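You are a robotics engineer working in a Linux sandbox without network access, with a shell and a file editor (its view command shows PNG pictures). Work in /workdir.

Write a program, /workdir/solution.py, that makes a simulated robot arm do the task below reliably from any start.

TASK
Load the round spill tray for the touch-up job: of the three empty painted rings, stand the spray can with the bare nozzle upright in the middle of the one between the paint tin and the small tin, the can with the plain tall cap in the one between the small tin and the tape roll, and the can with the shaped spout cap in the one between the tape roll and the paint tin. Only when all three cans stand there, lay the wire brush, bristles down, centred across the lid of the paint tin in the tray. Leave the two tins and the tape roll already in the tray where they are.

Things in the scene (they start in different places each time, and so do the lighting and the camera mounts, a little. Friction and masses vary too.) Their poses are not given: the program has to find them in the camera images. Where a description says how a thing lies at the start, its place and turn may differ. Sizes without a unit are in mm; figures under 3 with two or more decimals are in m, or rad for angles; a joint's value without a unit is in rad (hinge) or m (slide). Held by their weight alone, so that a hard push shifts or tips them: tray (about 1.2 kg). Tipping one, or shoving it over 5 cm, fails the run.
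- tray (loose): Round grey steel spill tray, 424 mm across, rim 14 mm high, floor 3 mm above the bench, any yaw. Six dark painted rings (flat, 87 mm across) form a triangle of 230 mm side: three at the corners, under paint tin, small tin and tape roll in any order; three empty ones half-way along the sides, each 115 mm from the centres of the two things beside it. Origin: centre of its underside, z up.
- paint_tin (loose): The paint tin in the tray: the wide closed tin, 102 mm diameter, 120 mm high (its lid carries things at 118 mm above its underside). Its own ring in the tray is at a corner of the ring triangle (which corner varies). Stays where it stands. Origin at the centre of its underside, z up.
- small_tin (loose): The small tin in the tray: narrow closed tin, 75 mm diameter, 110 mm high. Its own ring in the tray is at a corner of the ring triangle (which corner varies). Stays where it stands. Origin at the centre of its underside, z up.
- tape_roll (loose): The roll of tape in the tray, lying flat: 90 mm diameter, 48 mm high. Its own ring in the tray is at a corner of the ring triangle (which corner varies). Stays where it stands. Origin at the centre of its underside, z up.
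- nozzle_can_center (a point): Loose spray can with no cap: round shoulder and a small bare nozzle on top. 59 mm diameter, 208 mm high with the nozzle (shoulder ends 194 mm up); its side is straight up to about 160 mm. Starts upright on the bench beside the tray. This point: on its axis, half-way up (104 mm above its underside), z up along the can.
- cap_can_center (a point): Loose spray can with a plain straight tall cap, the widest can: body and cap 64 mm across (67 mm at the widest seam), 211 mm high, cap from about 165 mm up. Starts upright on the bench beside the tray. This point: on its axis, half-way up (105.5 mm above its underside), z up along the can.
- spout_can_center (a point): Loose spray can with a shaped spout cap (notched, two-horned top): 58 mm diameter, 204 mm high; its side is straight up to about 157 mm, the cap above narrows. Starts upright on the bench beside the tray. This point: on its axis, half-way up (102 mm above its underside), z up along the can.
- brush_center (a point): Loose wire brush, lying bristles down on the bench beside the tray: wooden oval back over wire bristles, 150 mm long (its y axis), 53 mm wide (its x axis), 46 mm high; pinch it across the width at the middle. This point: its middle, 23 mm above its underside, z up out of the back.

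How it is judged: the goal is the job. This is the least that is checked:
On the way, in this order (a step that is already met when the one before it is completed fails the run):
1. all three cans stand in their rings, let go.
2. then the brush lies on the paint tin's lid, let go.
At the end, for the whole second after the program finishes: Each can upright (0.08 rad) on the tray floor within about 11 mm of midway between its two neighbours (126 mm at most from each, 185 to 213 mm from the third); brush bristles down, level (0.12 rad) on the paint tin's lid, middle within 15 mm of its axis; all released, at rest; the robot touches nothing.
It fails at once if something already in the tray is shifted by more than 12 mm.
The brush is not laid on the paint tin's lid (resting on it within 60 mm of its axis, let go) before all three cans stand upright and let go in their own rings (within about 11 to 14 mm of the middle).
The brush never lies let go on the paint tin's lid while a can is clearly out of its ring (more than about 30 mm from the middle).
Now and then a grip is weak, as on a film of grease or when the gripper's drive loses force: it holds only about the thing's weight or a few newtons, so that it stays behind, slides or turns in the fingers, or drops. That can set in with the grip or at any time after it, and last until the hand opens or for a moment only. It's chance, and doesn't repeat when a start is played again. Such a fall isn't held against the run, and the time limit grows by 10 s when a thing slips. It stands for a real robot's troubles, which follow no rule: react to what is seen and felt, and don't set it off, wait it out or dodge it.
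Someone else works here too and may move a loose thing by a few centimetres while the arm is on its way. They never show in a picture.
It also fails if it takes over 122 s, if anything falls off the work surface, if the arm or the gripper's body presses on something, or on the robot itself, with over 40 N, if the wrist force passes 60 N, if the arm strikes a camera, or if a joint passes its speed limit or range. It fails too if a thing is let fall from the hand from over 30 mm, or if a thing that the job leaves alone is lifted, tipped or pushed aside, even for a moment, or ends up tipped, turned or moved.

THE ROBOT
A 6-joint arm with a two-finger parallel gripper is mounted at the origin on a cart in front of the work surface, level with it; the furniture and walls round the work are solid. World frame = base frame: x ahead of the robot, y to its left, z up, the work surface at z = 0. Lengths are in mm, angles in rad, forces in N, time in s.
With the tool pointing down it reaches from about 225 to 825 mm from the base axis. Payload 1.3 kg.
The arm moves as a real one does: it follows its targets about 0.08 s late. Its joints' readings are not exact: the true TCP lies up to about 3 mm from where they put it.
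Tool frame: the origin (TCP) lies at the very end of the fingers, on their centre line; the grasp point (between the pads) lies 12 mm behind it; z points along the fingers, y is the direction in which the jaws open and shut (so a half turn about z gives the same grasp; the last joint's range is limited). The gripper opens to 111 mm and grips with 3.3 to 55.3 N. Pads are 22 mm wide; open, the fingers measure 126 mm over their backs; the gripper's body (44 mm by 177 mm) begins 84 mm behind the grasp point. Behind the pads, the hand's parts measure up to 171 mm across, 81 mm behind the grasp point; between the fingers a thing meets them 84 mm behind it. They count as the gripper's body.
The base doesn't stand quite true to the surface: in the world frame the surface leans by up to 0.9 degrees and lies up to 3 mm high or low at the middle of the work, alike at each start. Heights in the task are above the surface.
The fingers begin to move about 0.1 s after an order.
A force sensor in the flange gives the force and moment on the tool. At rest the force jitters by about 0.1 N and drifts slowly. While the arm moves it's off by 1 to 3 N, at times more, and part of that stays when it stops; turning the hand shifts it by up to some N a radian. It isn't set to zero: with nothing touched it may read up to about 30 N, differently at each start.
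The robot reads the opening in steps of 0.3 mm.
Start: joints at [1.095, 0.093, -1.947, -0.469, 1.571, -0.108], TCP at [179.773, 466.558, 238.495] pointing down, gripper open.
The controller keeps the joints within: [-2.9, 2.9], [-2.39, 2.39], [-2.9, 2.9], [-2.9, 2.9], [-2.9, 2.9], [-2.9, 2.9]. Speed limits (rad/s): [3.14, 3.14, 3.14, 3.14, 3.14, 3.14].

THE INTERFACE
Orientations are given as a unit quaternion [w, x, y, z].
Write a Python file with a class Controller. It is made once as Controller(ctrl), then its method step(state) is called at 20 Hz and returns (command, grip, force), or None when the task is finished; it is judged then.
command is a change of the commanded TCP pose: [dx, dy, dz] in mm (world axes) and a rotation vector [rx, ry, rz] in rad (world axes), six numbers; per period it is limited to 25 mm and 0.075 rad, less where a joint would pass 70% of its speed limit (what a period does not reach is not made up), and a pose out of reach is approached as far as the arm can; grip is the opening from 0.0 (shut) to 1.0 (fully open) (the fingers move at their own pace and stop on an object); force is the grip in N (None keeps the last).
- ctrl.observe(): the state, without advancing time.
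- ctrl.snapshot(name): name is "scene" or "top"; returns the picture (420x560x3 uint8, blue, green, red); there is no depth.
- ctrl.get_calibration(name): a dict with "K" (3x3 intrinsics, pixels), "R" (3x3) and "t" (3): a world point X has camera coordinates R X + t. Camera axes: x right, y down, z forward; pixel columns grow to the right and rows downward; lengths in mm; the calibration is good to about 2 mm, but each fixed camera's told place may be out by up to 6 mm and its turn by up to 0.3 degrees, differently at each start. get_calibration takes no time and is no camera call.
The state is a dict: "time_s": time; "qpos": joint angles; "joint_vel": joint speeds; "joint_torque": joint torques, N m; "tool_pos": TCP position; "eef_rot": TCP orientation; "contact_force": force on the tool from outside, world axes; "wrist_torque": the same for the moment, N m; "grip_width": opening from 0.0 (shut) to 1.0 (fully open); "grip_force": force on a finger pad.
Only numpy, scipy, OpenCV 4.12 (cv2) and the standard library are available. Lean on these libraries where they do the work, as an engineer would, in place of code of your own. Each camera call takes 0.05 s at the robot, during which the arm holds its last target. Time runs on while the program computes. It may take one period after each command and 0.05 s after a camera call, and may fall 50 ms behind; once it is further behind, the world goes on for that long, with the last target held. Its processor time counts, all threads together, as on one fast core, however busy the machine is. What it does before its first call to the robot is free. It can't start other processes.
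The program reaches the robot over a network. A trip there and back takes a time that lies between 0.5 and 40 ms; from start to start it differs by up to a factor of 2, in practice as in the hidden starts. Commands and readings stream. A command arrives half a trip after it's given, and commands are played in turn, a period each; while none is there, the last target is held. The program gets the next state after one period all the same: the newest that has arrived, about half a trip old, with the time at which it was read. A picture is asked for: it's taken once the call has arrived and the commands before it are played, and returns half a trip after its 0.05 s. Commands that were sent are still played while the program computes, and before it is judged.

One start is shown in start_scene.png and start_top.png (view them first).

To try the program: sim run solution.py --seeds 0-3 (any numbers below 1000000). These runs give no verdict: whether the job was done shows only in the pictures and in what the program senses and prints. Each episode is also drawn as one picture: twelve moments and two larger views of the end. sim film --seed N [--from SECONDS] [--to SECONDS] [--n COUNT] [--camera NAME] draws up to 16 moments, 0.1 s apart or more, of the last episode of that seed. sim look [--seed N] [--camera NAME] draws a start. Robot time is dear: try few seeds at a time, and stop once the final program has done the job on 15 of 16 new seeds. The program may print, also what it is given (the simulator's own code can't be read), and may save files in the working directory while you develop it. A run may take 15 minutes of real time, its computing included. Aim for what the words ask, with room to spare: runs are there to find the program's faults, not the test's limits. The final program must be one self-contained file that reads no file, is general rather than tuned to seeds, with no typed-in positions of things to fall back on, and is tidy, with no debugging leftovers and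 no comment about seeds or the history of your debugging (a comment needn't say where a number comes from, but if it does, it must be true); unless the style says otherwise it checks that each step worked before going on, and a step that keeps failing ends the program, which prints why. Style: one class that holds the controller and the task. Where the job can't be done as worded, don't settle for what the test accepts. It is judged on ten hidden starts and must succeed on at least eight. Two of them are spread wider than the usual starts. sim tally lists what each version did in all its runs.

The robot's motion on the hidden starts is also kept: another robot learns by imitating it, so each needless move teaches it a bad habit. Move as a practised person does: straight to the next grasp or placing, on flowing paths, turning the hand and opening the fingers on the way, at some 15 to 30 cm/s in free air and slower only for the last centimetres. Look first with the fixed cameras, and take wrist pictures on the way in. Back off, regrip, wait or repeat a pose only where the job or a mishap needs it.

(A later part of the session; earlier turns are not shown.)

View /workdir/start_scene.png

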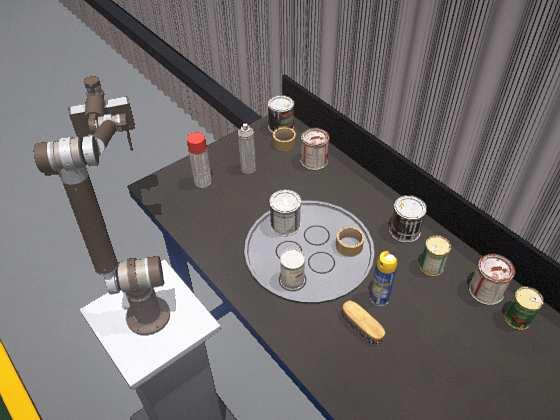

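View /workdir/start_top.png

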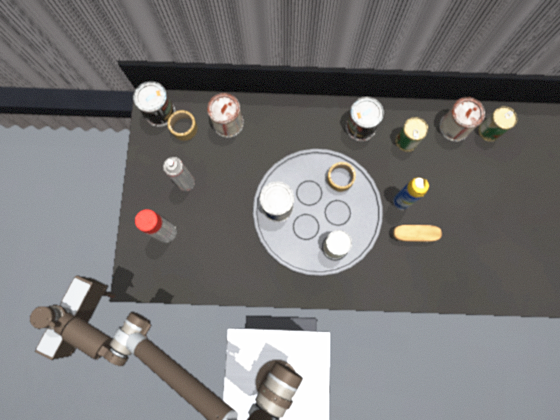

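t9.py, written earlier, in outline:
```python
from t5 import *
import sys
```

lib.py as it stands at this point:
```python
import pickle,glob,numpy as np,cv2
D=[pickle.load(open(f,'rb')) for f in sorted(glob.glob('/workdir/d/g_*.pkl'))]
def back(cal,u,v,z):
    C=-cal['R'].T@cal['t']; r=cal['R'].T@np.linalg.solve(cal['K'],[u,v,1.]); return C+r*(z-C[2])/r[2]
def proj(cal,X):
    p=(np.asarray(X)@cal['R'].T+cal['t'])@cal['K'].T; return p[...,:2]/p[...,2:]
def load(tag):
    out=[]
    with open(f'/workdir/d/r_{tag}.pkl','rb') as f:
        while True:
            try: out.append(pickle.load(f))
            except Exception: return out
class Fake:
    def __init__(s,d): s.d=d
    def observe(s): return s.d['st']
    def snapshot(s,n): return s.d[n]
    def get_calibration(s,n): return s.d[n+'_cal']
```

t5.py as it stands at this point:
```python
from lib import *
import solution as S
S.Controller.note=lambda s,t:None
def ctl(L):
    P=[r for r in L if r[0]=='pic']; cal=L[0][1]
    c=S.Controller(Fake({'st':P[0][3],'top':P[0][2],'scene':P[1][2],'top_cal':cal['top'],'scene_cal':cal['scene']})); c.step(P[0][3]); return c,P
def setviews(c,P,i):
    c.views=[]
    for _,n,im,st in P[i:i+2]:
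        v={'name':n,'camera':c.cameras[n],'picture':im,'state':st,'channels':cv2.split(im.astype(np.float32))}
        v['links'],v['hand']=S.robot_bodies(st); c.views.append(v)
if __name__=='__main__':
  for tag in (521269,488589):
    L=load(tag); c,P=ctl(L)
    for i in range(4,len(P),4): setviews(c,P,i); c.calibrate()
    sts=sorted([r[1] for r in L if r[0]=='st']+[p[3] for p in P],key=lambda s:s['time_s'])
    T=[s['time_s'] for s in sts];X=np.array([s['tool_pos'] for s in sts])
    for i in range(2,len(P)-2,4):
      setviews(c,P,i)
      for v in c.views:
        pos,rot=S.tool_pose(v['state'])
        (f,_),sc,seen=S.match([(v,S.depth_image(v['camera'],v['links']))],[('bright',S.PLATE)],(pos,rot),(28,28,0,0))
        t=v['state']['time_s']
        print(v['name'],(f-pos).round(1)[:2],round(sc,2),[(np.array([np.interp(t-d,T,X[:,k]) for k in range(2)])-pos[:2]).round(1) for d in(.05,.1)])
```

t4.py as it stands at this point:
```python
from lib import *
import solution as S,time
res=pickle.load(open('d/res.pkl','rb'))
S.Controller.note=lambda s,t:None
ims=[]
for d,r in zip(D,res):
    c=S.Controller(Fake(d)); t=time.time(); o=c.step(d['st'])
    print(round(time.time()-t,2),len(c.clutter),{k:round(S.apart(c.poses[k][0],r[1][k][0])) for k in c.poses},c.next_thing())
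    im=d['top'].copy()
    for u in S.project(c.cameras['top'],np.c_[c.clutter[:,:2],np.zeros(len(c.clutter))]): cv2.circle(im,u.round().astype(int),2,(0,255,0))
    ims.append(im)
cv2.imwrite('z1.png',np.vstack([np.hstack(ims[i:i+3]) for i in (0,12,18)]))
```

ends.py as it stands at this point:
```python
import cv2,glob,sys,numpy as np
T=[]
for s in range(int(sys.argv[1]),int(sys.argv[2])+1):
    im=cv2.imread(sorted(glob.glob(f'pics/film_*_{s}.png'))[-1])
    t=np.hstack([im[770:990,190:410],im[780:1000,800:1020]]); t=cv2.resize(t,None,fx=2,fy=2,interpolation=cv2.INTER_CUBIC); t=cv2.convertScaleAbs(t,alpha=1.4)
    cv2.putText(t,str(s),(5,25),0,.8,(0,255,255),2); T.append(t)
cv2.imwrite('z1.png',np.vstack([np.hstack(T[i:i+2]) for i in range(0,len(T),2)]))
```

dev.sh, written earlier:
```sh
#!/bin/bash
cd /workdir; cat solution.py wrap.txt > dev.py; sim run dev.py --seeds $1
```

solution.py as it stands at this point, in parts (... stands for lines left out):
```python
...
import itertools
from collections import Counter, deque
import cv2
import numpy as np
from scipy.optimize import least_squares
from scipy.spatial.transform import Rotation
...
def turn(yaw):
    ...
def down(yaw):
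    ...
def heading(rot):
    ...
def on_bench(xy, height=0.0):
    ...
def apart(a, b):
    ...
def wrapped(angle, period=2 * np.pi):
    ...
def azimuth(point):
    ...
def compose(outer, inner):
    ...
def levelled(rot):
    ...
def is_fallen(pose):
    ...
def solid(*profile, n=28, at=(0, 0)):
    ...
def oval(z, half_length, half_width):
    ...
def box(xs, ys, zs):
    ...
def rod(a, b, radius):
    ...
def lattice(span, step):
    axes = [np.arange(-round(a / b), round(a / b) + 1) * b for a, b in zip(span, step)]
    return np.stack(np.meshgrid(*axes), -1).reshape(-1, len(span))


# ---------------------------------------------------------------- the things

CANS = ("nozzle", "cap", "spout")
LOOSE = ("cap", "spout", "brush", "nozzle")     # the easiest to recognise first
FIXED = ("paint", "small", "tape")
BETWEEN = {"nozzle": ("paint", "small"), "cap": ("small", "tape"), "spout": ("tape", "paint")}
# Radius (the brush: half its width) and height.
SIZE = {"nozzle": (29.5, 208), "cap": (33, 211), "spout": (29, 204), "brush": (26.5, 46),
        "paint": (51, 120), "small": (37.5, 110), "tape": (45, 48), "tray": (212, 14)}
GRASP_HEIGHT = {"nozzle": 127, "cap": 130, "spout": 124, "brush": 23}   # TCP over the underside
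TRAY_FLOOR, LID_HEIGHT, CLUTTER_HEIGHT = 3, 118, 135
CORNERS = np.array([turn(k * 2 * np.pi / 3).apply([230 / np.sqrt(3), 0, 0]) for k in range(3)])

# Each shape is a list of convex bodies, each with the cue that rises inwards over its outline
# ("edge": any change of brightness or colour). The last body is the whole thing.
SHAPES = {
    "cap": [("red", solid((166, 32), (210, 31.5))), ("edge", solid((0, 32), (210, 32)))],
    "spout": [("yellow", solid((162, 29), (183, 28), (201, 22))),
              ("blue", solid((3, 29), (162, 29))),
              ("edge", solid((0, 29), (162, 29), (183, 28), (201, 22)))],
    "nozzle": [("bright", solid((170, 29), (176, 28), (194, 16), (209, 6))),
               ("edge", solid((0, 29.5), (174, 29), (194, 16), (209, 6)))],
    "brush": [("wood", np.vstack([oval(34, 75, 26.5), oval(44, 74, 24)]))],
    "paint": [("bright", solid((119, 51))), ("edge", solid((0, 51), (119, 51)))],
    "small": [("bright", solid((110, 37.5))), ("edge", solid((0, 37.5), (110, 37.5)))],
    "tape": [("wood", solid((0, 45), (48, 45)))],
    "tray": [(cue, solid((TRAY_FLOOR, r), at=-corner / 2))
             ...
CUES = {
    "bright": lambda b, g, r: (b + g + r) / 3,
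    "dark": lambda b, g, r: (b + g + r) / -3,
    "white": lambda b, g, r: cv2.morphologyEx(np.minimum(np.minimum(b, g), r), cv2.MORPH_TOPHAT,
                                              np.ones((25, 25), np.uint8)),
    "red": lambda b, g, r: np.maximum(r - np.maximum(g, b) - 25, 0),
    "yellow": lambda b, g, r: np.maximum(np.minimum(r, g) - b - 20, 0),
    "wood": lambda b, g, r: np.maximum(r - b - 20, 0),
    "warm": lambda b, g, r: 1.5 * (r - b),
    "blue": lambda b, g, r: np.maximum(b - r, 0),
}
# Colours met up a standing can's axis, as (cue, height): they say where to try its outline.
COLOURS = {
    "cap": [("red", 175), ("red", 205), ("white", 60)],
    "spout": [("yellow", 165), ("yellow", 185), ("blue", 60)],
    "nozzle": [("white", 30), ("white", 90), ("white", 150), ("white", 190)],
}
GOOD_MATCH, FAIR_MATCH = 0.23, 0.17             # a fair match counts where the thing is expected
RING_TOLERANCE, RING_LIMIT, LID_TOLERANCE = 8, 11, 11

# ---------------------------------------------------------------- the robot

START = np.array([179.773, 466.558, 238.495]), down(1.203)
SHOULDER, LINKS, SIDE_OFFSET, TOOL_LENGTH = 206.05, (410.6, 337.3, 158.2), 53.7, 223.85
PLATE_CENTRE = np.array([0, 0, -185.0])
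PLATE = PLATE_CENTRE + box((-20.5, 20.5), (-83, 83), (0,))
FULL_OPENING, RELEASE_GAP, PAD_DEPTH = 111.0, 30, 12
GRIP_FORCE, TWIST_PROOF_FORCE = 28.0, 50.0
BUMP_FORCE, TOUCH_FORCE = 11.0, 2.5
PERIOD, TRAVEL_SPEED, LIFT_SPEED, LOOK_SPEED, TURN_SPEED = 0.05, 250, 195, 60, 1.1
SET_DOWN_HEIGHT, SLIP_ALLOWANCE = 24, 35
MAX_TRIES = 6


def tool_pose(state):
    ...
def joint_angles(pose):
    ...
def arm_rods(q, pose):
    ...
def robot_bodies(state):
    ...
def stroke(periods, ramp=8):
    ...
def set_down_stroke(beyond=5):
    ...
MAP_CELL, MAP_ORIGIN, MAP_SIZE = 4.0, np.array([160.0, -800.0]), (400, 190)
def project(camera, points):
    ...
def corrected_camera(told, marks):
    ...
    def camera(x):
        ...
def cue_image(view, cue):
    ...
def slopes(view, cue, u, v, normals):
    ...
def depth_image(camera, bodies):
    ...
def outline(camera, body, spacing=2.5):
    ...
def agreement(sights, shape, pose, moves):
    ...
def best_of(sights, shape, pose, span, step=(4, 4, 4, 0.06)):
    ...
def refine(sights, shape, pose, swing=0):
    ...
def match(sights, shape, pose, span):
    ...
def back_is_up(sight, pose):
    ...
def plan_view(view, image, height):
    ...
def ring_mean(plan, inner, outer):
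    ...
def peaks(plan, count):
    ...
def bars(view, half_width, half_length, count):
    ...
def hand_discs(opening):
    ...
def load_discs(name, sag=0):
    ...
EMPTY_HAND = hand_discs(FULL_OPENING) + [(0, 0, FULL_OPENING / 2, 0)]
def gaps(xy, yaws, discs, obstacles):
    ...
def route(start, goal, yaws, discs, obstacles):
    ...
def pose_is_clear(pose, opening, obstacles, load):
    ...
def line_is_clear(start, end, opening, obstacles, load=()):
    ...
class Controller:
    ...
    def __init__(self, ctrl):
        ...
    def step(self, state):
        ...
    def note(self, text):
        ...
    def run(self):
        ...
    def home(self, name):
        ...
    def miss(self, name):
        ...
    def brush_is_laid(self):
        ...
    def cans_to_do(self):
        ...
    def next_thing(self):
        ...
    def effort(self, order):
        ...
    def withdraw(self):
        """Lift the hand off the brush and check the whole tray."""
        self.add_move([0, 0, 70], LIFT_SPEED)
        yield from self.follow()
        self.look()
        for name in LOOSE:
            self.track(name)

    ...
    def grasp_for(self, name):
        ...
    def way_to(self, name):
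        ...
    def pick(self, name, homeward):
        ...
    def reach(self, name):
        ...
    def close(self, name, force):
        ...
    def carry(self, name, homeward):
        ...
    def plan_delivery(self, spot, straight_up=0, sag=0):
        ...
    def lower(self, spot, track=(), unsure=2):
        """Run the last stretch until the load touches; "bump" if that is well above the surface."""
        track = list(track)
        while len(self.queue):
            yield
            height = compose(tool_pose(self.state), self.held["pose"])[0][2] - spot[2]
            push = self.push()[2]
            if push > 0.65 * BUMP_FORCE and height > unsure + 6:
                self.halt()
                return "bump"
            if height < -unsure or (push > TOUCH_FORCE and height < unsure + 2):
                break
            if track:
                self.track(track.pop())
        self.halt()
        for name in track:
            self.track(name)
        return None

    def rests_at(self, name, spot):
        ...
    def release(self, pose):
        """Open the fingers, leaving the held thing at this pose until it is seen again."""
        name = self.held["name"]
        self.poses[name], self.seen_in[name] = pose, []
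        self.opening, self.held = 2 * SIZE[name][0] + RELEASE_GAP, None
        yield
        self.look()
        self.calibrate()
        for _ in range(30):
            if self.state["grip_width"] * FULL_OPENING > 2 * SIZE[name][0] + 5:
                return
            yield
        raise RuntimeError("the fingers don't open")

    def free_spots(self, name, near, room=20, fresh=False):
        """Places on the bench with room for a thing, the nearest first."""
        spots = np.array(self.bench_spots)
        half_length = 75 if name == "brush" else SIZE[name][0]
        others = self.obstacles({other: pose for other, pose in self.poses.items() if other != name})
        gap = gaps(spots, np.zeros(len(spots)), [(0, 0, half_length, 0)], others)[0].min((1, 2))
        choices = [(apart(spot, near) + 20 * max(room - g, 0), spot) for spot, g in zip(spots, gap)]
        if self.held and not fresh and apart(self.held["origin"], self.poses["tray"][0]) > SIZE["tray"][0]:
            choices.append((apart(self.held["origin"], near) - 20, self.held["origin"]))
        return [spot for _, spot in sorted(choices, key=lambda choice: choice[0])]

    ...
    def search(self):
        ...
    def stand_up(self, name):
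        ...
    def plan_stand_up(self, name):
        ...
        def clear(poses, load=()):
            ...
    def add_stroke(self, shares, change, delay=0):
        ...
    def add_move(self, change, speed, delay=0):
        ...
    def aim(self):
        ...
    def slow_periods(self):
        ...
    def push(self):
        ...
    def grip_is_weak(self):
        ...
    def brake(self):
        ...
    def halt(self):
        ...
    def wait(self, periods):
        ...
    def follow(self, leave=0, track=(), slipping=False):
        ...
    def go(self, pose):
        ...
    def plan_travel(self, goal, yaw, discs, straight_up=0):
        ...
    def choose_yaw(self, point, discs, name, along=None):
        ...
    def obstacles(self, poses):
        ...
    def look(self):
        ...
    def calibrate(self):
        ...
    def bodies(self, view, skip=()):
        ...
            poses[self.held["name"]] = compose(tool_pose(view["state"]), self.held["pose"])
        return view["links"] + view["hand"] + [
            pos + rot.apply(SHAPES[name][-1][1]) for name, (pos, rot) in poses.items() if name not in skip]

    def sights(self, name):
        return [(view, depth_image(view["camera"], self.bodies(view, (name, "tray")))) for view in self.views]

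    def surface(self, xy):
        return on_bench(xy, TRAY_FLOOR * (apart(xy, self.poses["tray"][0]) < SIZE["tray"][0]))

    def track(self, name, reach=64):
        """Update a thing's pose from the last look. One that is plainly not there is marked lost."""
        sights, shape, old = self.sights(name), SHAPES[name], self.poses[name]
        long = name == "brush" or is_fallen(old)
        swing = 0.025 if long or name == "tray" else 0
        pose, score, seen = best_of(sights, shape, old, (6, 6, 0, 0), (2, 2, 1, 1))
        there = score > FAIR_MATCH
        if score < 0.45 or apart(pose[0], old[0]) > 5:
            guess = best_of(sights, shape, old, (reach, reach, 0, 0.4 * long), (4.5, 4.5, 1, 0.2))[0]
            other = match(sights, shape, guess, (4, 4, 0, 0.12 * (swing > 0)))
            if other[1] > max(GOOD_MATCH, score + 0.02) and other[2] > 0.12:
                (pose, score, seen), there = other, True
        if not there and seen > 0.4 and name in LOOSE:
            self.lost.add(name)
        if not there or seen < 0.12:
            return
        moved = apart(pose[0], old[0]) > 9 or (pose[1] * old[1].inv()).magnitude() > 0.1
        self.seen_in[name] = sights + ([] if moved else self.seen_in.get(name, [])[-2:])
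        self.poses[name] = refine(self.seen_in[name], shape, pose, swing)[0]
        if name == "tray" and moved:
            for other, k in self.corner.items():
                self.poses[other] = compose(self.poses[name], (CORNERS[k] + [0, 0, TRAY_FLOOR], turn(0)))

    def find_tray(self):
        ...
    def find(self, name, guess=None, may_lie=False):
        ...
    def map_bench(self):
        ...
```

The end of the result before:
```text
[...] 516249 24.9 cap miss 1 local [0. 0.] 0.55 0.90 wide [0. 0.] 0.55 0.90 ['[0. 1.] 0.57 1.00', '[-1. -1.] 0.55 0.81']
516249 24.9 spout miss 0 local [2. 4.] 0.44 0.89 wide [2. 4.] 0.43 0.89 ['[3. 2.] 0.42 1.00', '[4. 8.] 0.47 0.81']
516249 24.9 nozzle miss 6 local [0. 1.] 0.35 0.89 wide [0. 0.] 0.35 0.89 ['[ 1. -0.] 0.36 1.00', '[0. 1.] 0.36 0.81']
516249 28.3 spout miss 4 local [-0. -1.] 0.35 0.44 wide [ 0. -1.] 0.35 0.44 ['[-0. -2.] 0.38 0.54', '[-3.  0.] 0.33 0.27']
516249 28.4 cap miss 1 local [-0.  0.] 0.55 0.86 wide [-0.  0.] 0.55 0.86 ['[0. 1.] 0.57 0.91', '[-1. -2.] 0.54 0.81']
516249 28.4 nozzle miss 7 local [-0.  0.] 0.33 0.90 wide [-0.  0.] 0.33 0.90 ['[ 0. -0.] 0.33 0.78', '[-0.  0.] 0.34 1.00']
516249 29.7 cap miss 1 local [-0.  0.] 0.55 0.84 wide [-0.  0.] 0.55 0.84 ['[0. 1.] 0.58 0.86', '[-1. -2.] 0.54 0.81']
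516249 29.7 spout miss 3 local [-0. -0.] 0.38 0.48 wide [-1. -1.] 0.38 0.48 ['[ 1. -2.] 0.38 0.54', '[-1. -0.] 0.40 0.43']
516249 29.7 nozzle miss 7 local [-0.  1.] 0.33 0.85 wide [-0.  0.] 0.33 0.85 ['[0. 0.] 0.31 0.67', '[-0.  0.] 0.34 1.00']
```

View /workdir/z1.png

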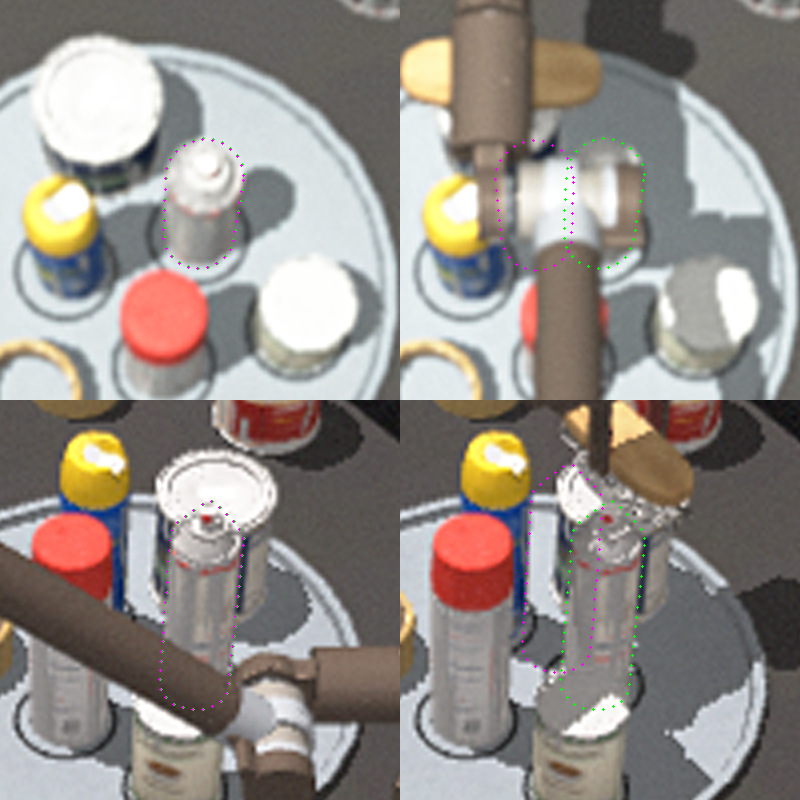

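```bash
cd /workdir; cat > t10.py <<'E'
from t9 import *
from solution import solid
S.CUES['pink']=lambda b,g,r: 2*np.maximum(r-g-8,0)
S.CUES['grey']=lambda b,g,r: -1.5*np.abs(r-b-6)
W=solid((0,29.5),(174,29),(194,16),(209,6)); SH=solid((170,29),(176,28),(194,16),(209,6))
OPT={'cur':[('bright',SH),('edge',W)],'edge':[('edge',W)],'ee':[('edge',SH),('edge',W)],'warm':[('warm',W),('edge',W)],'grey':[('grey',W),('edge',W)],'grey3':[('edge',SH),('grey',W),('edge',W)]}
cases=[]
for tag in (537660,515883,516249):
    for c,name,t in each(tag):
        if name=='nozzle' : cases.append(('tray' if c.miss(name)<12 else 'bench',c.sights(name),c.poses[name])) if not(tag==515883 and t<3) else 0
        if name=='tray' and 'nozzle' in c.poses and c.miss('nozzle')>100: cases.append(('absent',c.sights('x'),(c.home('nozzle'),S.turn(0))))
for tag in (505899,503513,523572,511960,498068,526959,512618,513232,521269):
    L=load(tag); c,P=ctl(L); c.poses.pop('brush')
    for k in S.CANS: c.poses[k]=(c.home(k),S.turn(0))
    setviews(c,P,len(P)-8);c.calibrate()
    for k in ('tray',)+S.CANS: c.poses[k]=S.match(c.sights(k),S.SHAPES[k],c.poses[k],(8,8,0,0))[0]
    for i in range(len(P)-10,len(P),2): setviews(c,P,i); cases.append(('tray',c.sights('nozzle'),c.poses['nozzle']))
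for d in D:
    c=S.Controller(Fake(d)); c.step(d['st']); cases.append(('bench',c.sights('nozzle')[1:],c.poses['nozzle'])); cases.append(('absent',c.sights('x'),(c.home('nozzle'),S.turn(0))))
mv=S.lattice((64,64,0,0),(3,3,1,1)); far=np.linalg.norm(mv[:,:2],axis=1)>16
for k,sh in OPT.items():
    R={'tray':[],'bench':[],'absent':[]}
    for kind,si,p in cases:
        l=S.best_of(si,sh,p,(6,6,0,0),(2,2,1,1)); 
        if l[2]<.3: continue
        f=S.agreement(si,sh,p,mv)[0][far].max(); R[kind].append((l[1],f,l[1]-f))
    print(k)
    for kind,r in R.items(): r=np.array(r); print('  ',kind,len(r),'local',np.percentile(r[:,0],[0,10,50,100]).round(2),'false',np.percentile(r[:,1],[50,90,100]).round(2),'margin',np.sort(r[:,2])[:4].round(2))
E
python3 t10.py; python3 - <<'E'
import sys; sys.path.insert(0,'/workdir')
from lib import *
np.set_printoptions(suppress=True)
for tag in (516249,515883):
    L=load(tag); prev=None
    for r in L:
        if r[0]=='track' and r[1]=='tray': print(tag,round(r[5],1),'tray',r[2]['tray'][0].round(1), r[4] and (r[4]['name'],r[4]['pose'][0].round(1)))
        if r[0]=='st':
            if prev and prev[4] and not r[4]: print('    release',prev[4],(r[1]['tool_pos']-r[2]).round(1),r[1]['wrist_torque'].round(2))
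            prev=r
E
```

```text
cur
   tray 55 local [0.21 0.28 0.35 0.46] false [0.16 0.2  0.29] margin [-0.02  0.06  0.08  0.1 ]
   bench 32 local [0.37 0.4  0.53 0.59] false [0.26 0.33 0.35] margin [0.11 0.12 0.14 0.16]
   absent 33 local [0.02 0.04 0.07 0.11] false [0.15 0.19 0.21] margin [-0.15 -0.14 -0.14 -0.13]
edge
   tray 56 local [0.18 0.27 0.33 0.41] false [0.21 0.24 0.26] margin [-0.05  0.01  0.02  0.02]
   bench 32 local [0.33 0.41 0.49 0.6 ] false [0.31 0.37 0.4 ] margin [0.09 0.1  0.11 0.14]
   absent 33 local [0.04 0.07 0.1  0.18] false [0.15 0.19 0.22] margin [-0.12 -0.11 -0.08 -0.08]
ee
   tray 55 local [0.23 0.27 0.32 0.43] false [0.17 0.21 0.28] margin [0.05 0.07 0.07 0.08]
   bench 32 local [0.34 0.38 0.5  0.56] false [0.25 0.3  0.33] margin [0.1  0.12 0.14 0.15]
   absent 33 local [-0.02  0.03  0.07  0.14] false [0.16 0.19 0.21] margin [-0.19 -0.16 -0.15 -0.15]
warm
   tray 56 local [0.19 0.23 0.32 0.39] false [0.18 0.23 0.26] margin [0.   0.   0.03 0.04]
   bench 32 local [0.19 0.24 0.3  0.43] false [0.2  0.28 0.32] margin [0.03 0.07 0.07 0.07]
   absent 33 local [0.01 0.02 0.05 0.13] false [0.09 0.14 0.16] margin [-0.12 -0.1  -0.1  -0.1 ]
grey
   tray 56 local [0.07 0.18 0.27 0.32] false [0.15 0.19 0.21] margin [-0.09 -0.09 -0.06 -0.05]
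   bench 32 local [0.13 0.16 0.18 0.25] false [0.15 0.2  0.25] margin [-0.09 -0.06 -0.05 -0.03]
   absent 33 local [0.01 0.02 0.04 0.09] false [0.08 0.11 0.15] margin [-0.12 -0.11 -0.09 -0.09]
grey3
   tray 56 local [0.11 0.2  0.28 0.33] false [0.13 0.18 0.21] margin [-0.04 -0.04  0.01  0.01]
   bench 32 local [0.17 0.2  0.24 0.3 ] false [0.14 0.18 0.23] margin [-0.06 -0.03  0.01  0.04]
   absent 33 local [-0.02  0.01  0.03  0.06] false [0.09 0.12 0.16] margin [-0.14 -0.11 -0.11 -0.1 ]
516249 2.4 tray [594.6   2.3  -2.8] None
516249 6.3 tray [594.6   2.3  -2.8] ('nozzle', array([ -0.9,   0. , 127.2]))
    release nozzle [ 1.3 -0.1  0. ] [ 0.19  0.14 -0.11]
516249 9.2 tray [594.6   2.9  -2.8] None
516249 13.2 tray [595.1   3.2  -2.8] ('cap', array([ -0.7,  -0. , 130.2]))
    release cap [ 0.6 -0.3  0. ] [ 0.18  0.09 -0.1 ]
516249 17.0 tray [595.    3.6  -2.8] None
516249 21.1 tray [595.1   4.4  -2.8] ('spout', array([ -0.4,  -0. , 124.2]))
    release spout [ 1.2 -0.5  0. ] [-0.06 -0.16  0.26]
516249 24.8 tray [595.    4.6  -2.8] None
516249 28.1 tray [595.2   4.5  -2.8] ('brush', array([-0.7, -0. , 23.3]))
    release brush [ 1.  -0.5  0. ] [0.05 0.13 0.3 ]
515883 2.2 tray [568.9  54.4  -3.1] None
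515883 6.5 tray [568.8  54.5  -3.1] ('spout', array([  1.1,  -0. , 124.2]))
    release spout [ 0.8 -1.7  0. ] [-0.02  0.42  0.09]
515883 9.8 tray [568.7  55.3  -3.1] None
515883 14.2 tray [569.3  56.2  -3.1] ('cap', array([  1.7,   0. , 130.6]))
    release cap [1.9 2.4 0. ] [ 0.01 -0.05  0.06]
515883 16.9 tray [570.2  56.5  -3.1] None
515883 21.1 tray [570.5  56.2  -3.1] ('nozzle', array([  0.5,  -0. , 127.1]))
    release nozzle [1.5 0.5 0. ] [0.   0.55 0.08]
515883 24.6 tray [570.3  56.1  -3.1] None
515883 27.9 tray [570.6  55.8  -3.1] ('brush', array([ 1.6,  0. , 23.2]))
    release brush [0.8 0.2 0. ] [-0.02  0.17  0.01]
```

```bash
cd /workdir; python3 - <<'E'
s=open('solution.py').read()
def rep(a,b):
    global s
    assert a in s,a
    s=s.replace(a,b)
rep('"nozzle": [("bright", solid((170','"nozzle": [("edge", solid((170')
rep("GOOD_MATCH, FAIR_MATCH = 0.23, 0.17","GOOD_MATCH, FAIR_MATCH = 0.27, 0.17")
rep('''            if other[1] > max(GOOD_MATCH, score + 0.02) and other[2] > 0.12:
''','''            # In the crowded tray the gaps between things look like cans: a jump needs a clear lead.
            lead, in_sight = (0.12, 0.4) if self.in_tray(old[0]) else (0.02, 0.12)
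            if other[1] > max(GOOD_MATCH, score + lead) and other[2] > in_sight:
''')
rep('''    def surface(self, xy):
        return on_bench(xy, TRAY_FLOOR * (apart(xy, self.poses["tray"][0]) < SIZE["tray"][0]))
''','''    def in_tray(self, xy):
        return apart(xy, self.poses["tray"][0]) < SIZE["tray"][0]

    def surface(self, xy):
        return on_bench(xy, TRAY_FLOOR * self.in_tray(xy))
''')
rep('''apart(self.held["origin"], self.poses["tray"][0]) > SIZE["tray"][0]:''','''not self.in_tray(self.held["origin"]):''')
rep("GRIP_FORCE, TWIST_PROOF_FORCE = 28.0, 50.0","GRIP_FORCE, TWIST_PROOF_FORCE = 42.0, 52.0")
rep('''            push = self.push()[2]
            if push > 0.65 * BUMP_FORCE and height > unsure + 6:
                self.halt()
                return "bump"
            if height < -unsure or (push > TOUCH_FORCE and height < unsure + 2):
                break
''','''            touched = self.push()[2] > (TOUCH_FORCE if height < unsure + 2 else 2.5 * TOUCH_FORCE)
            if touched and height > unsure + 6:
                self.note(f"the {self.held['name']} touched {height:.0f} mm early")
                self.halt()
                return "bump"
            if touched or height < -unsure:
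                break
''')
rep('''2 * SIZE[name][0] + 5:
                return
''','''2 * SIZE[name][0] + 5:
                self.forces = deque([self.forces[-1]], self.forces.maxlen)     # the level without the load
                return
''')
rep('''        self.add_move([0, 0, 70], LIFT_SPEED)
        yield from self.follow()
''','''        clear = self.pos + [0, 0, 70], self.rot
        if (yield from self.go(clear)) and (yield from self.go(clear)):
            raise RuntimeError("the hand can't be lifted off the brush")
''')
open('solution.py','w').write(s)
E
cat > t11.py <<'E'
from t5 import *
for tag,name,t0 in ((521269,'nozzle',6.9),(512618,'cap',19.6),(506785,'spout',13.2)):
    L=load(tag); c,P=ctl(L); i=next(i for i in range(0,len(P),2) if P[i][3]['time_s']>t0+.2); setviews(c,P,i); c.poses.pop(name)
    ok=c.find(name,None,True); print(name,ok,ok and (S.is_fallen(c.poses[name]),S.refine(c.sights(name),S.SHAPES[name],c.poses[name])[1:]))
E
python3 t11.py; python3 t4.py | awk '{print $18}' | tr '\n' ' '; ./dev.sh 1008,1012,1014 | grep -v drawn
```

```text
nozzle True (np.True_, (np.float64(0.4953388796014301), np.float64(0.8516129032258064)))
cap True (np.True_, (np.float64(0.4981648588063383), np.float64(1.0)))
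spout True (np.True_, (np.float64(0.4571082598325027), np.float64(0.9049429657794676)))
1} 2} 1} 2} 1} 2} 1} 2} 2} 0} 2} 1} 1} 772} 0} 1} 2} 0} 2} 1} 1} 1} 1} 1} seed 1008: ran (30.86 s, 0.4 s of it while the program computed)
  peaks (forces smoothed over 0.04 s; joint_speed as a share of its limit): {'wrist_N': 6.17, 'joint_speed': 0.4}; upsets: ['nozzle_can was moved 19 mm at 2.0 s']
  printed:
    log 515883
     29.4 s: Done. Off the middle: cap 1.6 mm, spout 5.4 mm, brush 2.2 mm, nozzle 1.3 mm
seed 1012: ran (30.86 s, 0.41 s of it while the program computed)
  peaks (forces smoothed over 0.04 s; joint_speed as a share of its limit): {'wrist_N': 5.76, 'joint_speed': 0.42}
  printed:
    log 537660
     29.4 s: Done. Off the middle: cap 1.1 mm, spout 4.2 mm, brush 3.1 mm, nozzle 5.8 mm
seed 1014: ran (31.07 s, 0.25 s of it while the program computed)
  peaks (forces smoothed over 0.04 s; joint_speed as a share of its limit): {'wrist_N': 5.38, 'joint_speed': 0.24}
  printed:
    log 516249
     29.7 s: Done. Off the middle: cap 1.1 mm, spout 4.6 mm, brush 3.7 mm, nozzle 5.1 mm
3 run
```

```bash
cd /workdir; sim run solution.py --seeds 2000-2007 | grep -v drawn; python3 ends.py 2000 2007
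```

View /workdir/z1.png

```text
seed 2000: ran (30.54 s, 0.42 s of it while the program computed)
  peaks (forces smoothed over 0.04 s; joint_speed as a share of its limit): {'wrist_N': 5.3, 'joint_speed': 0.27}; upsets: ['nozzle_can was moved 18 mm at 1.0 s']
  printed:
      1.7 s: the nozzle has moved
     29.1 s: Done. Off the middle: cap 1.5 mm, spout 3.4 mm, brush 1.7 mm, nozzle 3.2 mm
seed 2001: ran (30.96 s, 0.24 s of it while the program computed)
  peaks (forces smoothed over 0.04 s; joint_speed as a share of its limit): {'wrist_N': 6.42, 'joint_speed': 0.28}
  printed:
     29.6 s: Done. Off the middle: cap 1.8 mm, spout 5.4 mm, brush 2.1 mm, nozzle 1.5 mm
seed 2002: ran (31.88 s, 0.27 s of it while the program computed)
  peaks (forces smoothed over 0.04 s; joint_speed as a share of its limit): {'wrist_N': 6.16, 'joint_speed': 0.46}
  printed:
     30.5 s: Done. Off the middle: cap 0.8 mm, spout 3.1 mm, brush 1.7 mm, nozzle 0.5 mm
seed 2003: ran (31.98 s, 0.39 s of it while the program computed)
  peaks (forces smoothed over 0.04 s; joint_speed as a share of its limit): {'wrist_N': 6.42, 'joint_speed': 0.38}
  printed:
     30.6 s: Done. Off the middle: cap 2.4 mm, spout 3.1 mm, brush 3.9 mm, nozzle 2.7 mm
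seed 2004: ran (33.15 s, 0.38 s of it while the program computed)
  peaks (forces smoothed over 0.04 s; joint_speed as a share of its limit): {'wrist_N': 5.58, 'joint_speed': 0.22}; upsets: ['nozzle_can was moved 35 mm at 8.2 s']
  printed:
      8.8 s: the nozzle has moved
     25.2 s: the brush slips in the fingers
     31.7 s: Done. Off the middle: cap 3.2 mm, spout 3.2 mm, brush 3.5 mm, nozzle 1.7 mm
seed 2005: ran (35.46 s, 0.33 s of it while the program computed)
  peaks (forces smoothed over 0.04 s; joint_speed as a share of its limit): {'wrist_N': 5.85, 'joint_speed': 0.6}; upsets: ['nozzle_can was moved 27 mm at 2.9 s']
  printed:
     12.0 s: the spout slips in the fingers
     34.1 s: Done. Off the middle: cap 2.0 mm, spout 4.0 mm, brush 3.3 mm, nozzle 4.3 mm
seed 2006: ran (34.93 s, 0.22 s of it while the program computed)
  peaks (forces smoothed over 0.04 s; joint_speed as a share of its limit): {'wrist_N': 5.01, 'joint_speed': 0.46}; upsets: ['nozzle_can was moved 24 mm at 9.5 s']
  printed:
      9.9 s: the nozzle has moved
     20.8 s: the cap slips in the fingers
     33.5 s: Done. Off the middle: cap 2.8 mm, spout 2.0 mm, brush 4.0 mm, nozzle 0.7 mm
seed 2007: ran (33.36 s, 0.24 s of it while the program computed)
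  peaks (forces smoothed over 0.04 s; joint_speed as a share of its limit): {'wrist_N': 5.51, 'joint_speed': 0.5}; upsets: ['nozzle_can was moved 34 mm at 2.3 s']
  printed:
     10.5 s: the nozzle has moved
     31.9 s: Done. Off the middle: cap 2.1 mm, spout 3.7 mm, brush 2.4 mm, nozzle 0.7 mm
8 run
```

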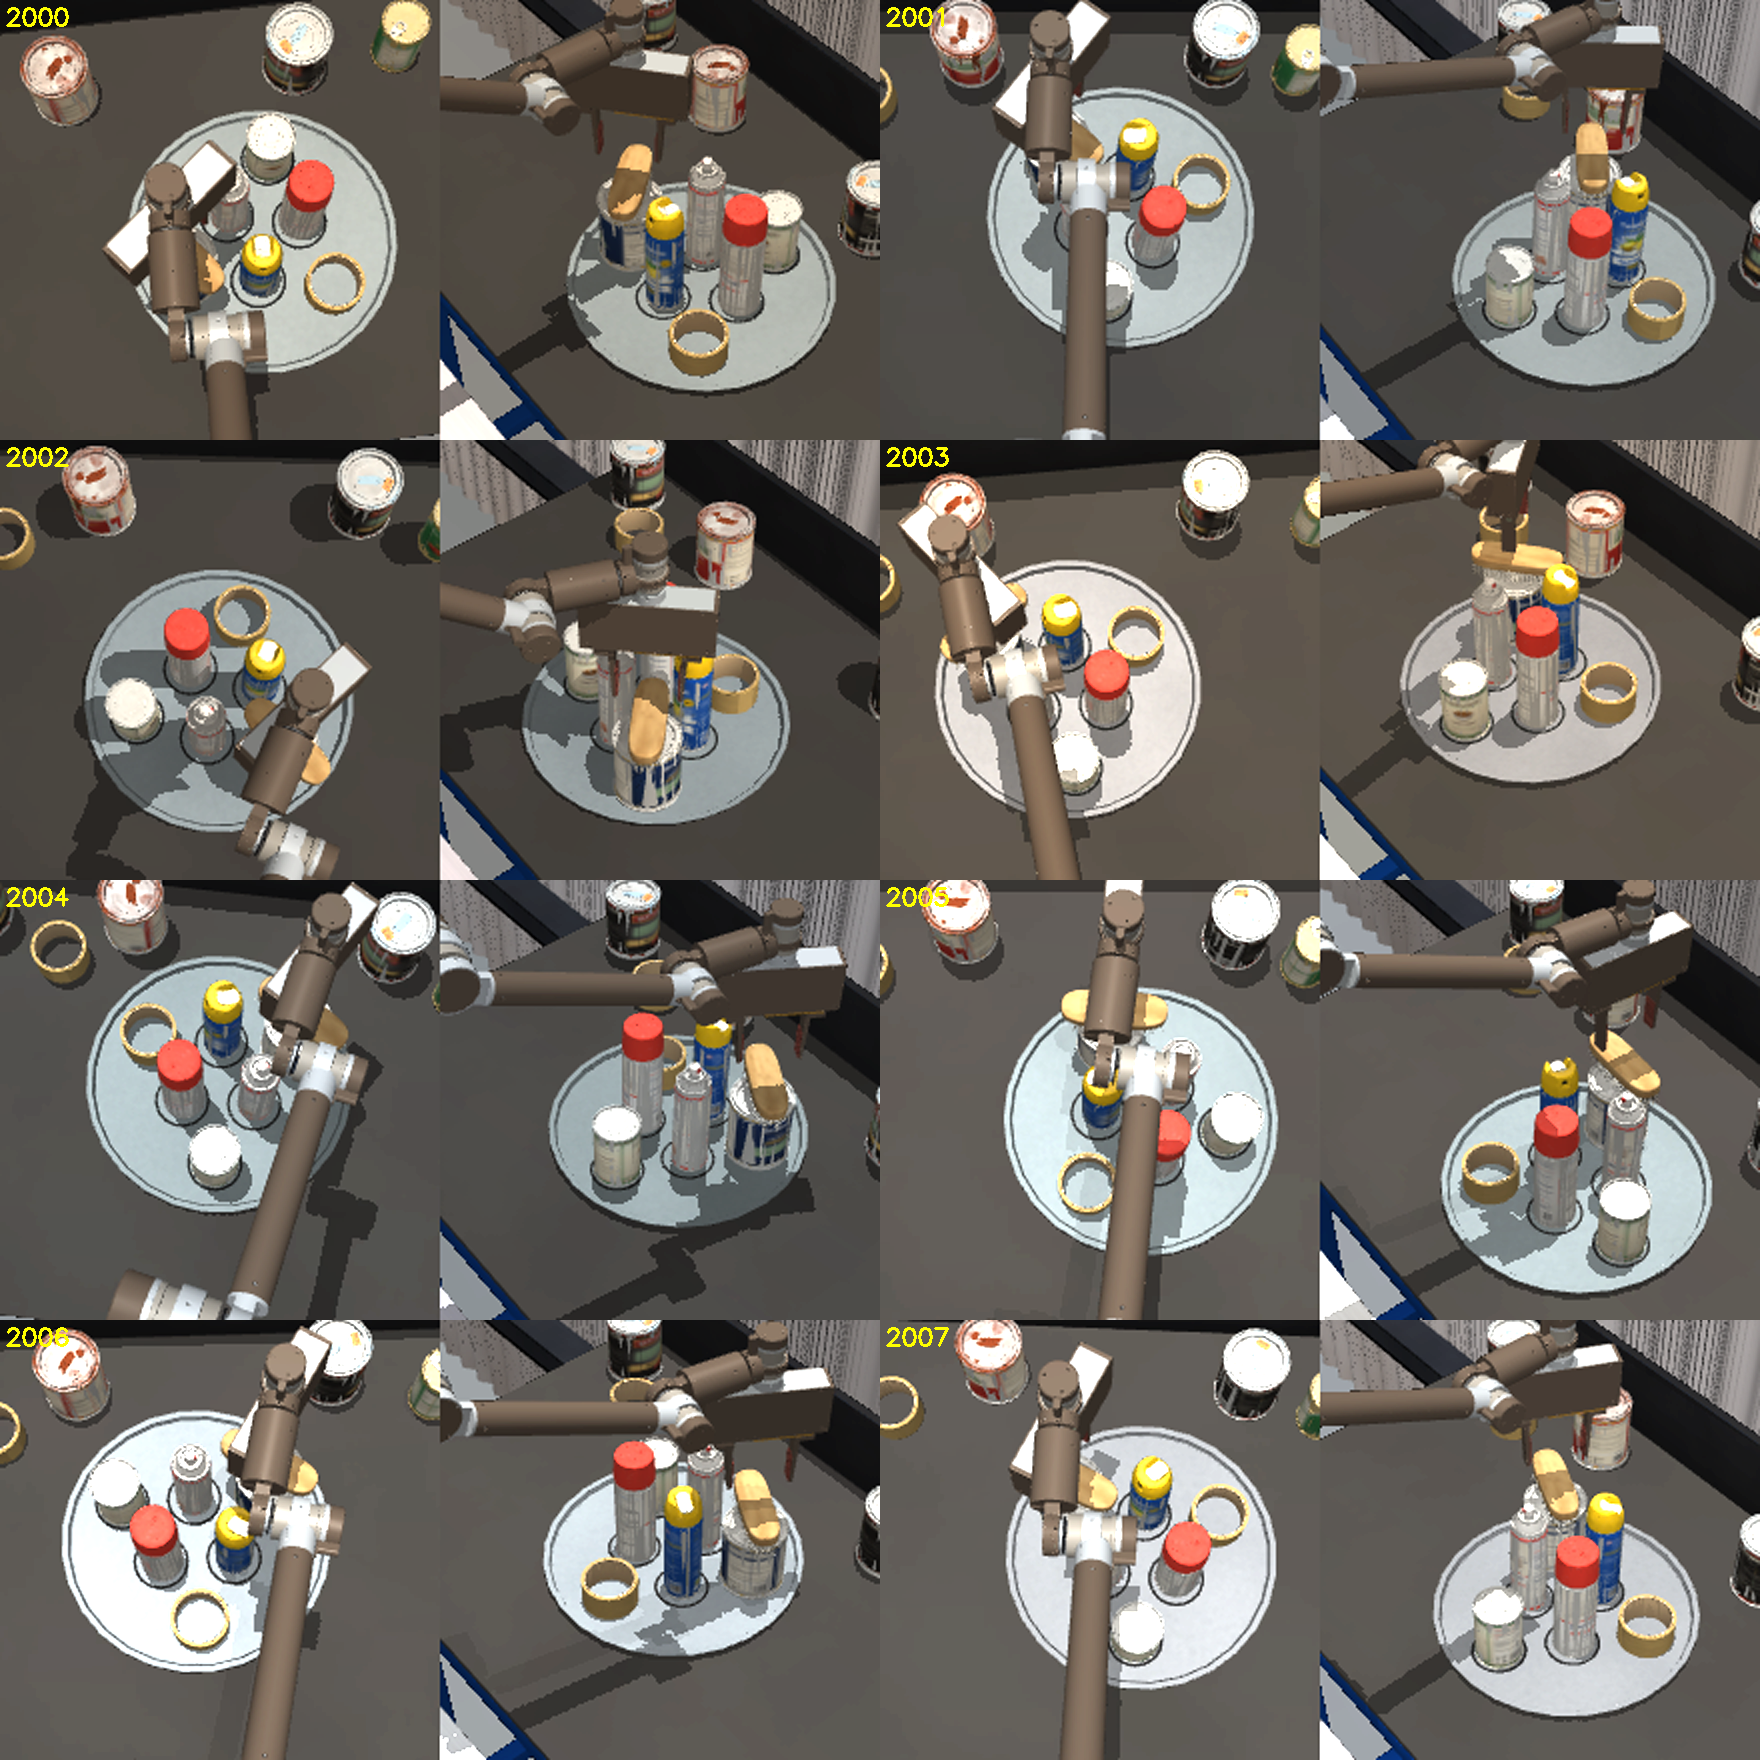

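```bash
cd /workdir; sim run solution.py --seeds 2008-2015 | grep -v drawn; python3 ends.py 2008 2015; sim tally | tail -2; grep -n -i "seed\|debug\|open(\|pickle" solution.py; grep -c "^class" solution.py
```

View /workdir/z1.png

```text
seed 2008: ran (32.62 s, 0.29 s of it while the program computed)
  peaks (forces smoothed over 0.04 s; joint_speed as a share of its limit): {'wrist_N': 6.23, 'joint_speed': 0.29}
  printed:
     31.2 s: Done. Off the middle: cap 0.4 mm, spout 1.8 mm, brush 2.1 mm, nozzle 2.0 mm
seed 2009: ran (31.87 s, 0.3 s of it while the program computed)
  peaks (forces smoothed over 0.04 s; joint_speed as a share of its limit): {'wrist_N': 5.08, 'joint_speed': 0.45}; upsets: ['nozzle_can was moved 31 mm at 2.0 s']
  printed:
      9.4 s: the nozzle has moved
     30.5 s: Done. Off the middle: cap 2.8 mm, spout 2.8 mm, brush 1.6 mm, nozzle 2.5 mm
seed 2010: ran (32.93 s, 0.27 s of it while the program computed)
  peaks (forces smoothed over 0.04 s; joint_speed as a share of its limit): {'wrist_N': 6.0, 'joint_speed': 0.28}
  printed:
      3.3 s: the spout slips in the fingers
     31.5 s: Done. Off the middle: cap 1.3 mm, spout 4.0 mm, brush 2.9 mm, nozzle 2.2 mm
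seed 2011: ran (32.88 s, 0.28 s of it while the program computed)
  peaks (forces smoothed over 0.04 s; joint_speed as a share of its limit): {'wrist_N': 5.44, 'joint_speed': 0.27}; upsets: ['nozzle_can was moved 30 mm at 16.5 s']
  printed:
     31.5 s: Done. Off the middle: cap 2.0 mm, spout 3.0 mm, brush 2.2 mm, nozzle 1.4 mm
seed 2012: ran (33.83 s, 0.31 s of it while the program computed)
  peaks (forces smoothed over 0.04 s; joint_speed as a share of its limit): {'wrist_N': 4.81, 'joint_speed': 0.25}
  printed:
     26.3 s: the brush slips in the fingers
     32.4 s: Done. Off the middle: cap 2.8 mm, spout 3.3 mm, brush 2.1 mm, nozzle 0.4 mm
seed 2013: ran (32.89 s, 0.28 s of it while the program computed)
  peaks (forces smoothed over 0.04 s; joint_speed as a share of its limit): {'wrist_N': 5.3, 'joint_speed': 0.35}; upsets: ['nozzle_can was moved 24 mm at 9.3 s']
  printed:
      9.8 s: the nozzle has moved
     31.5 s: Done. Off the middle: cap 1.1 mm, spout 3.4 mm, brush 2.4 mm, nozzle 2.5 mm
seed 2014: ran (32.69 s, 0.43 s of it while the program computed)
  peaks (forces smoothed over 0.04 s; joint_speed as a share of its limit): {'wrist_N': 5.27, 'joint_speed': 0.23}; upsets: ['nozzle_can was moved 28 mm at 9.2 s']
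  printed:
      9.6 s: the nozzle has moved
     31.3 s: Done. Off the middle: cap 1.7 mm, spout 5.8 mm, brush 2.5 mm, nozzle 1.0 mm
seed 2015: ran (34.26 s, 0.28 s of it while the program computed)
  peaks (forces smoothed over 0.04 s; joint_speed as a share of its limit): {'wrist_N': 6.5, 'joint_speed': 0.31}; upsets: ['nozzle_can was moved 31 mm at 9.3 s']
  printed:
      9.5 s: the nozzle has moved
     32.9 s: Done. Off the middle: cap 3.3 mm, spout 3.4 mm, brush 2.6 mm, nozzle 4.3 mm
8 run
version 16, dev.py: 3 runs, on seeds 1008,1012,1014; peak wrist force 6 N, highest fall 0 mm, largest shift of a thing to be left alone 0 mm
version 17, solution.py as it stands: 16 runs, on seeds 2000-2015; peak wrist force 6 N, highest fall 0 mm, largest shift of a thing to be left alone 0 mm
1
```

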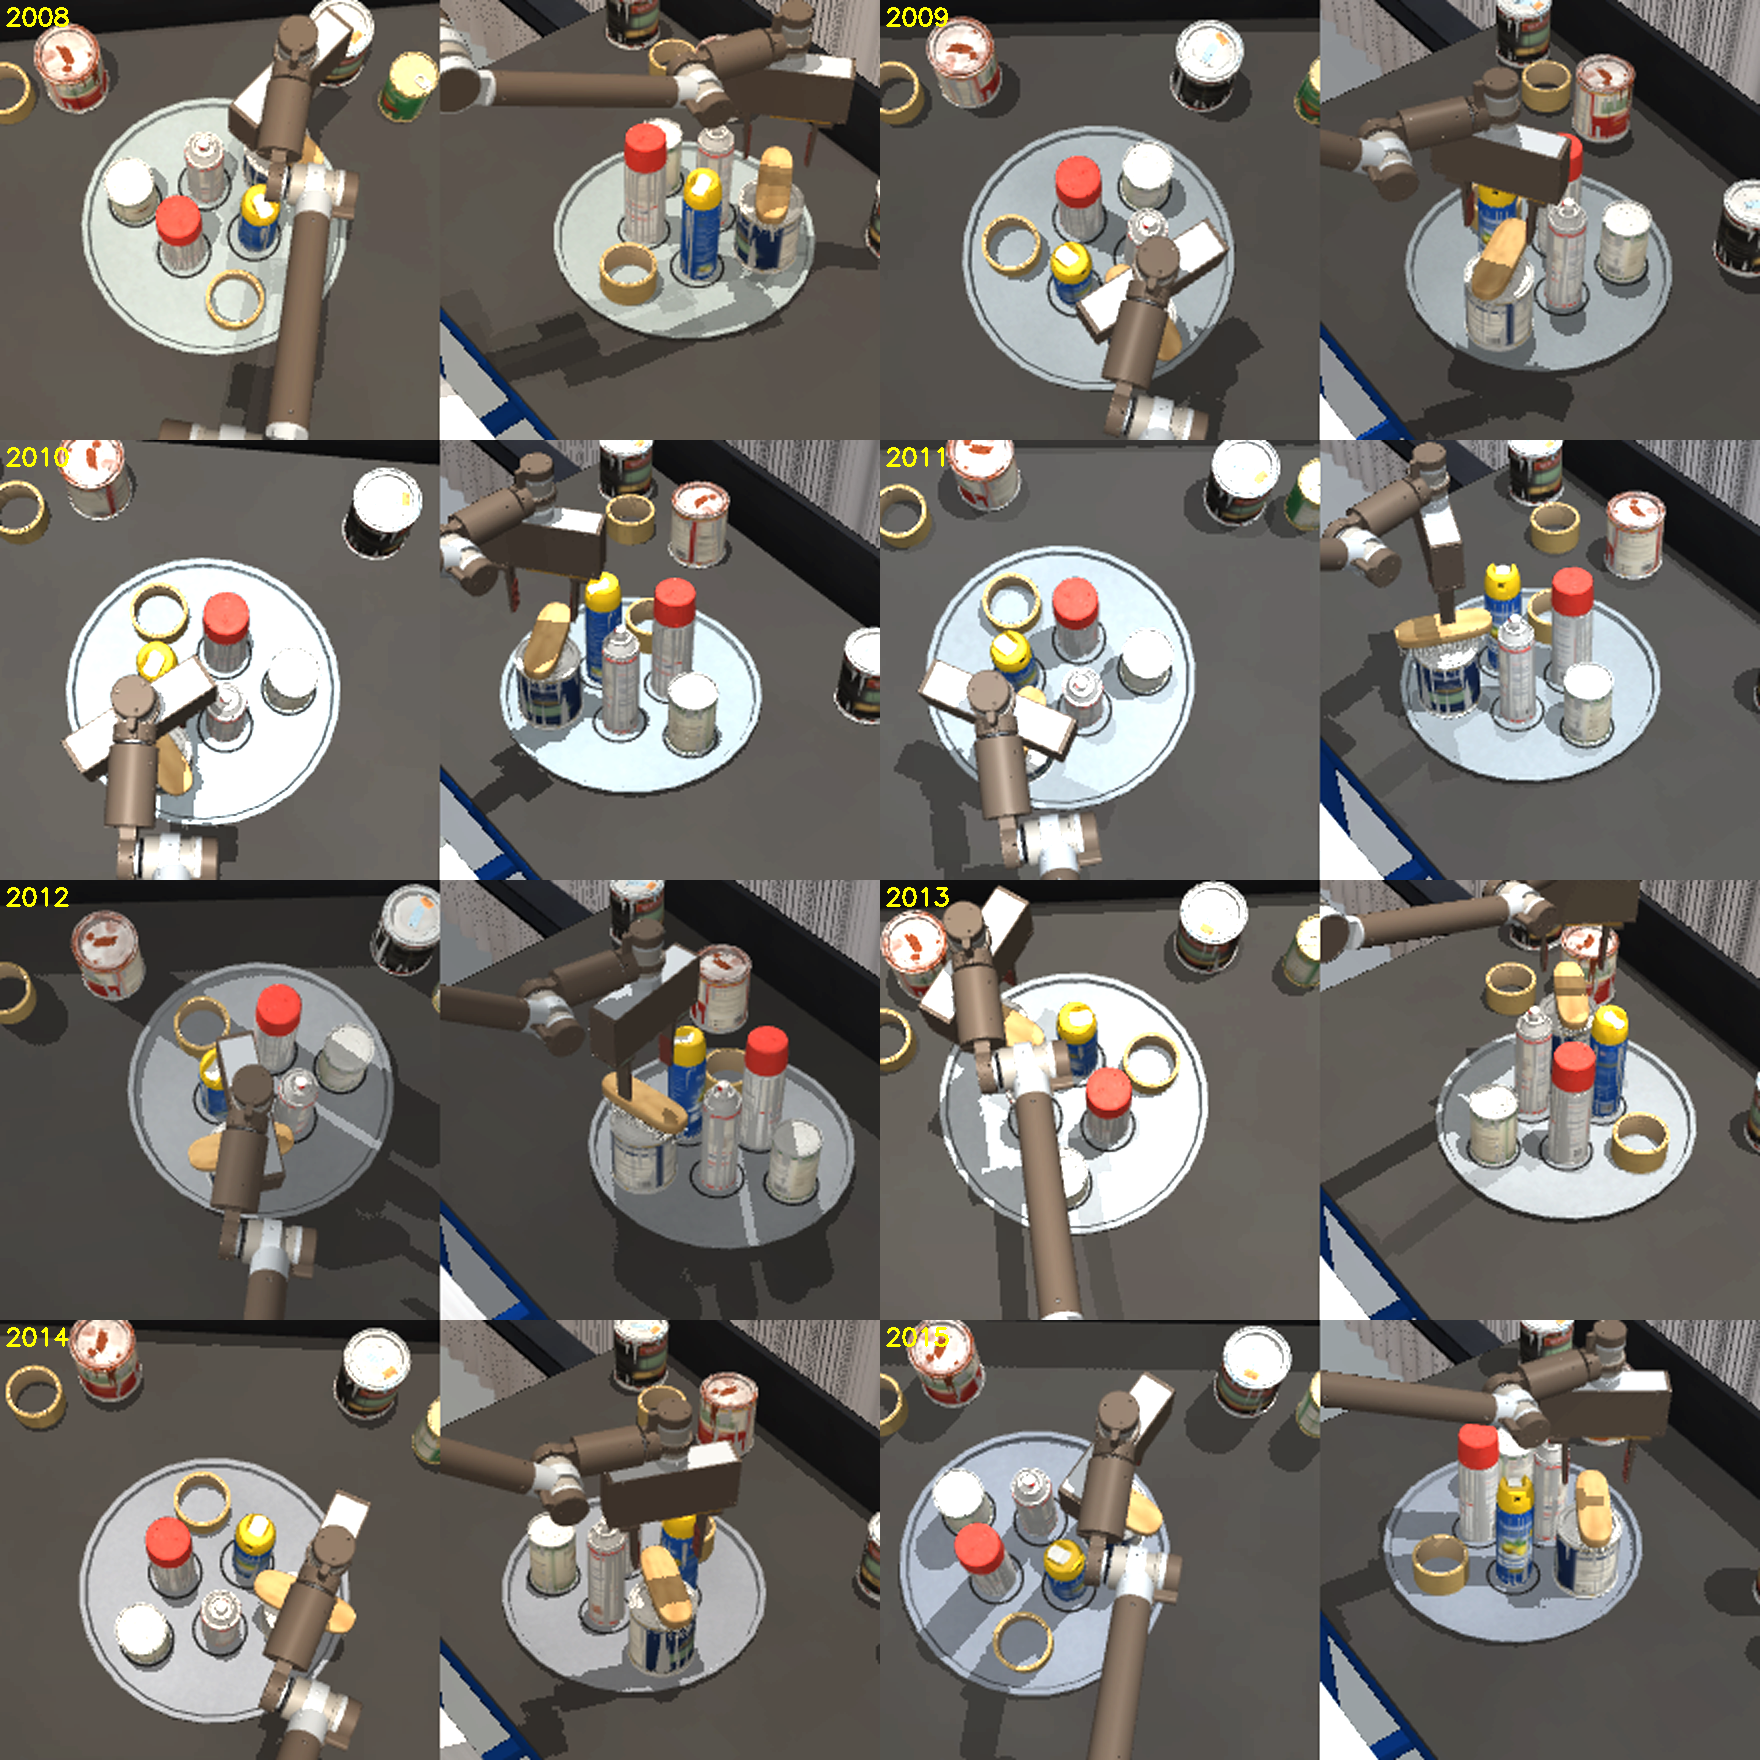

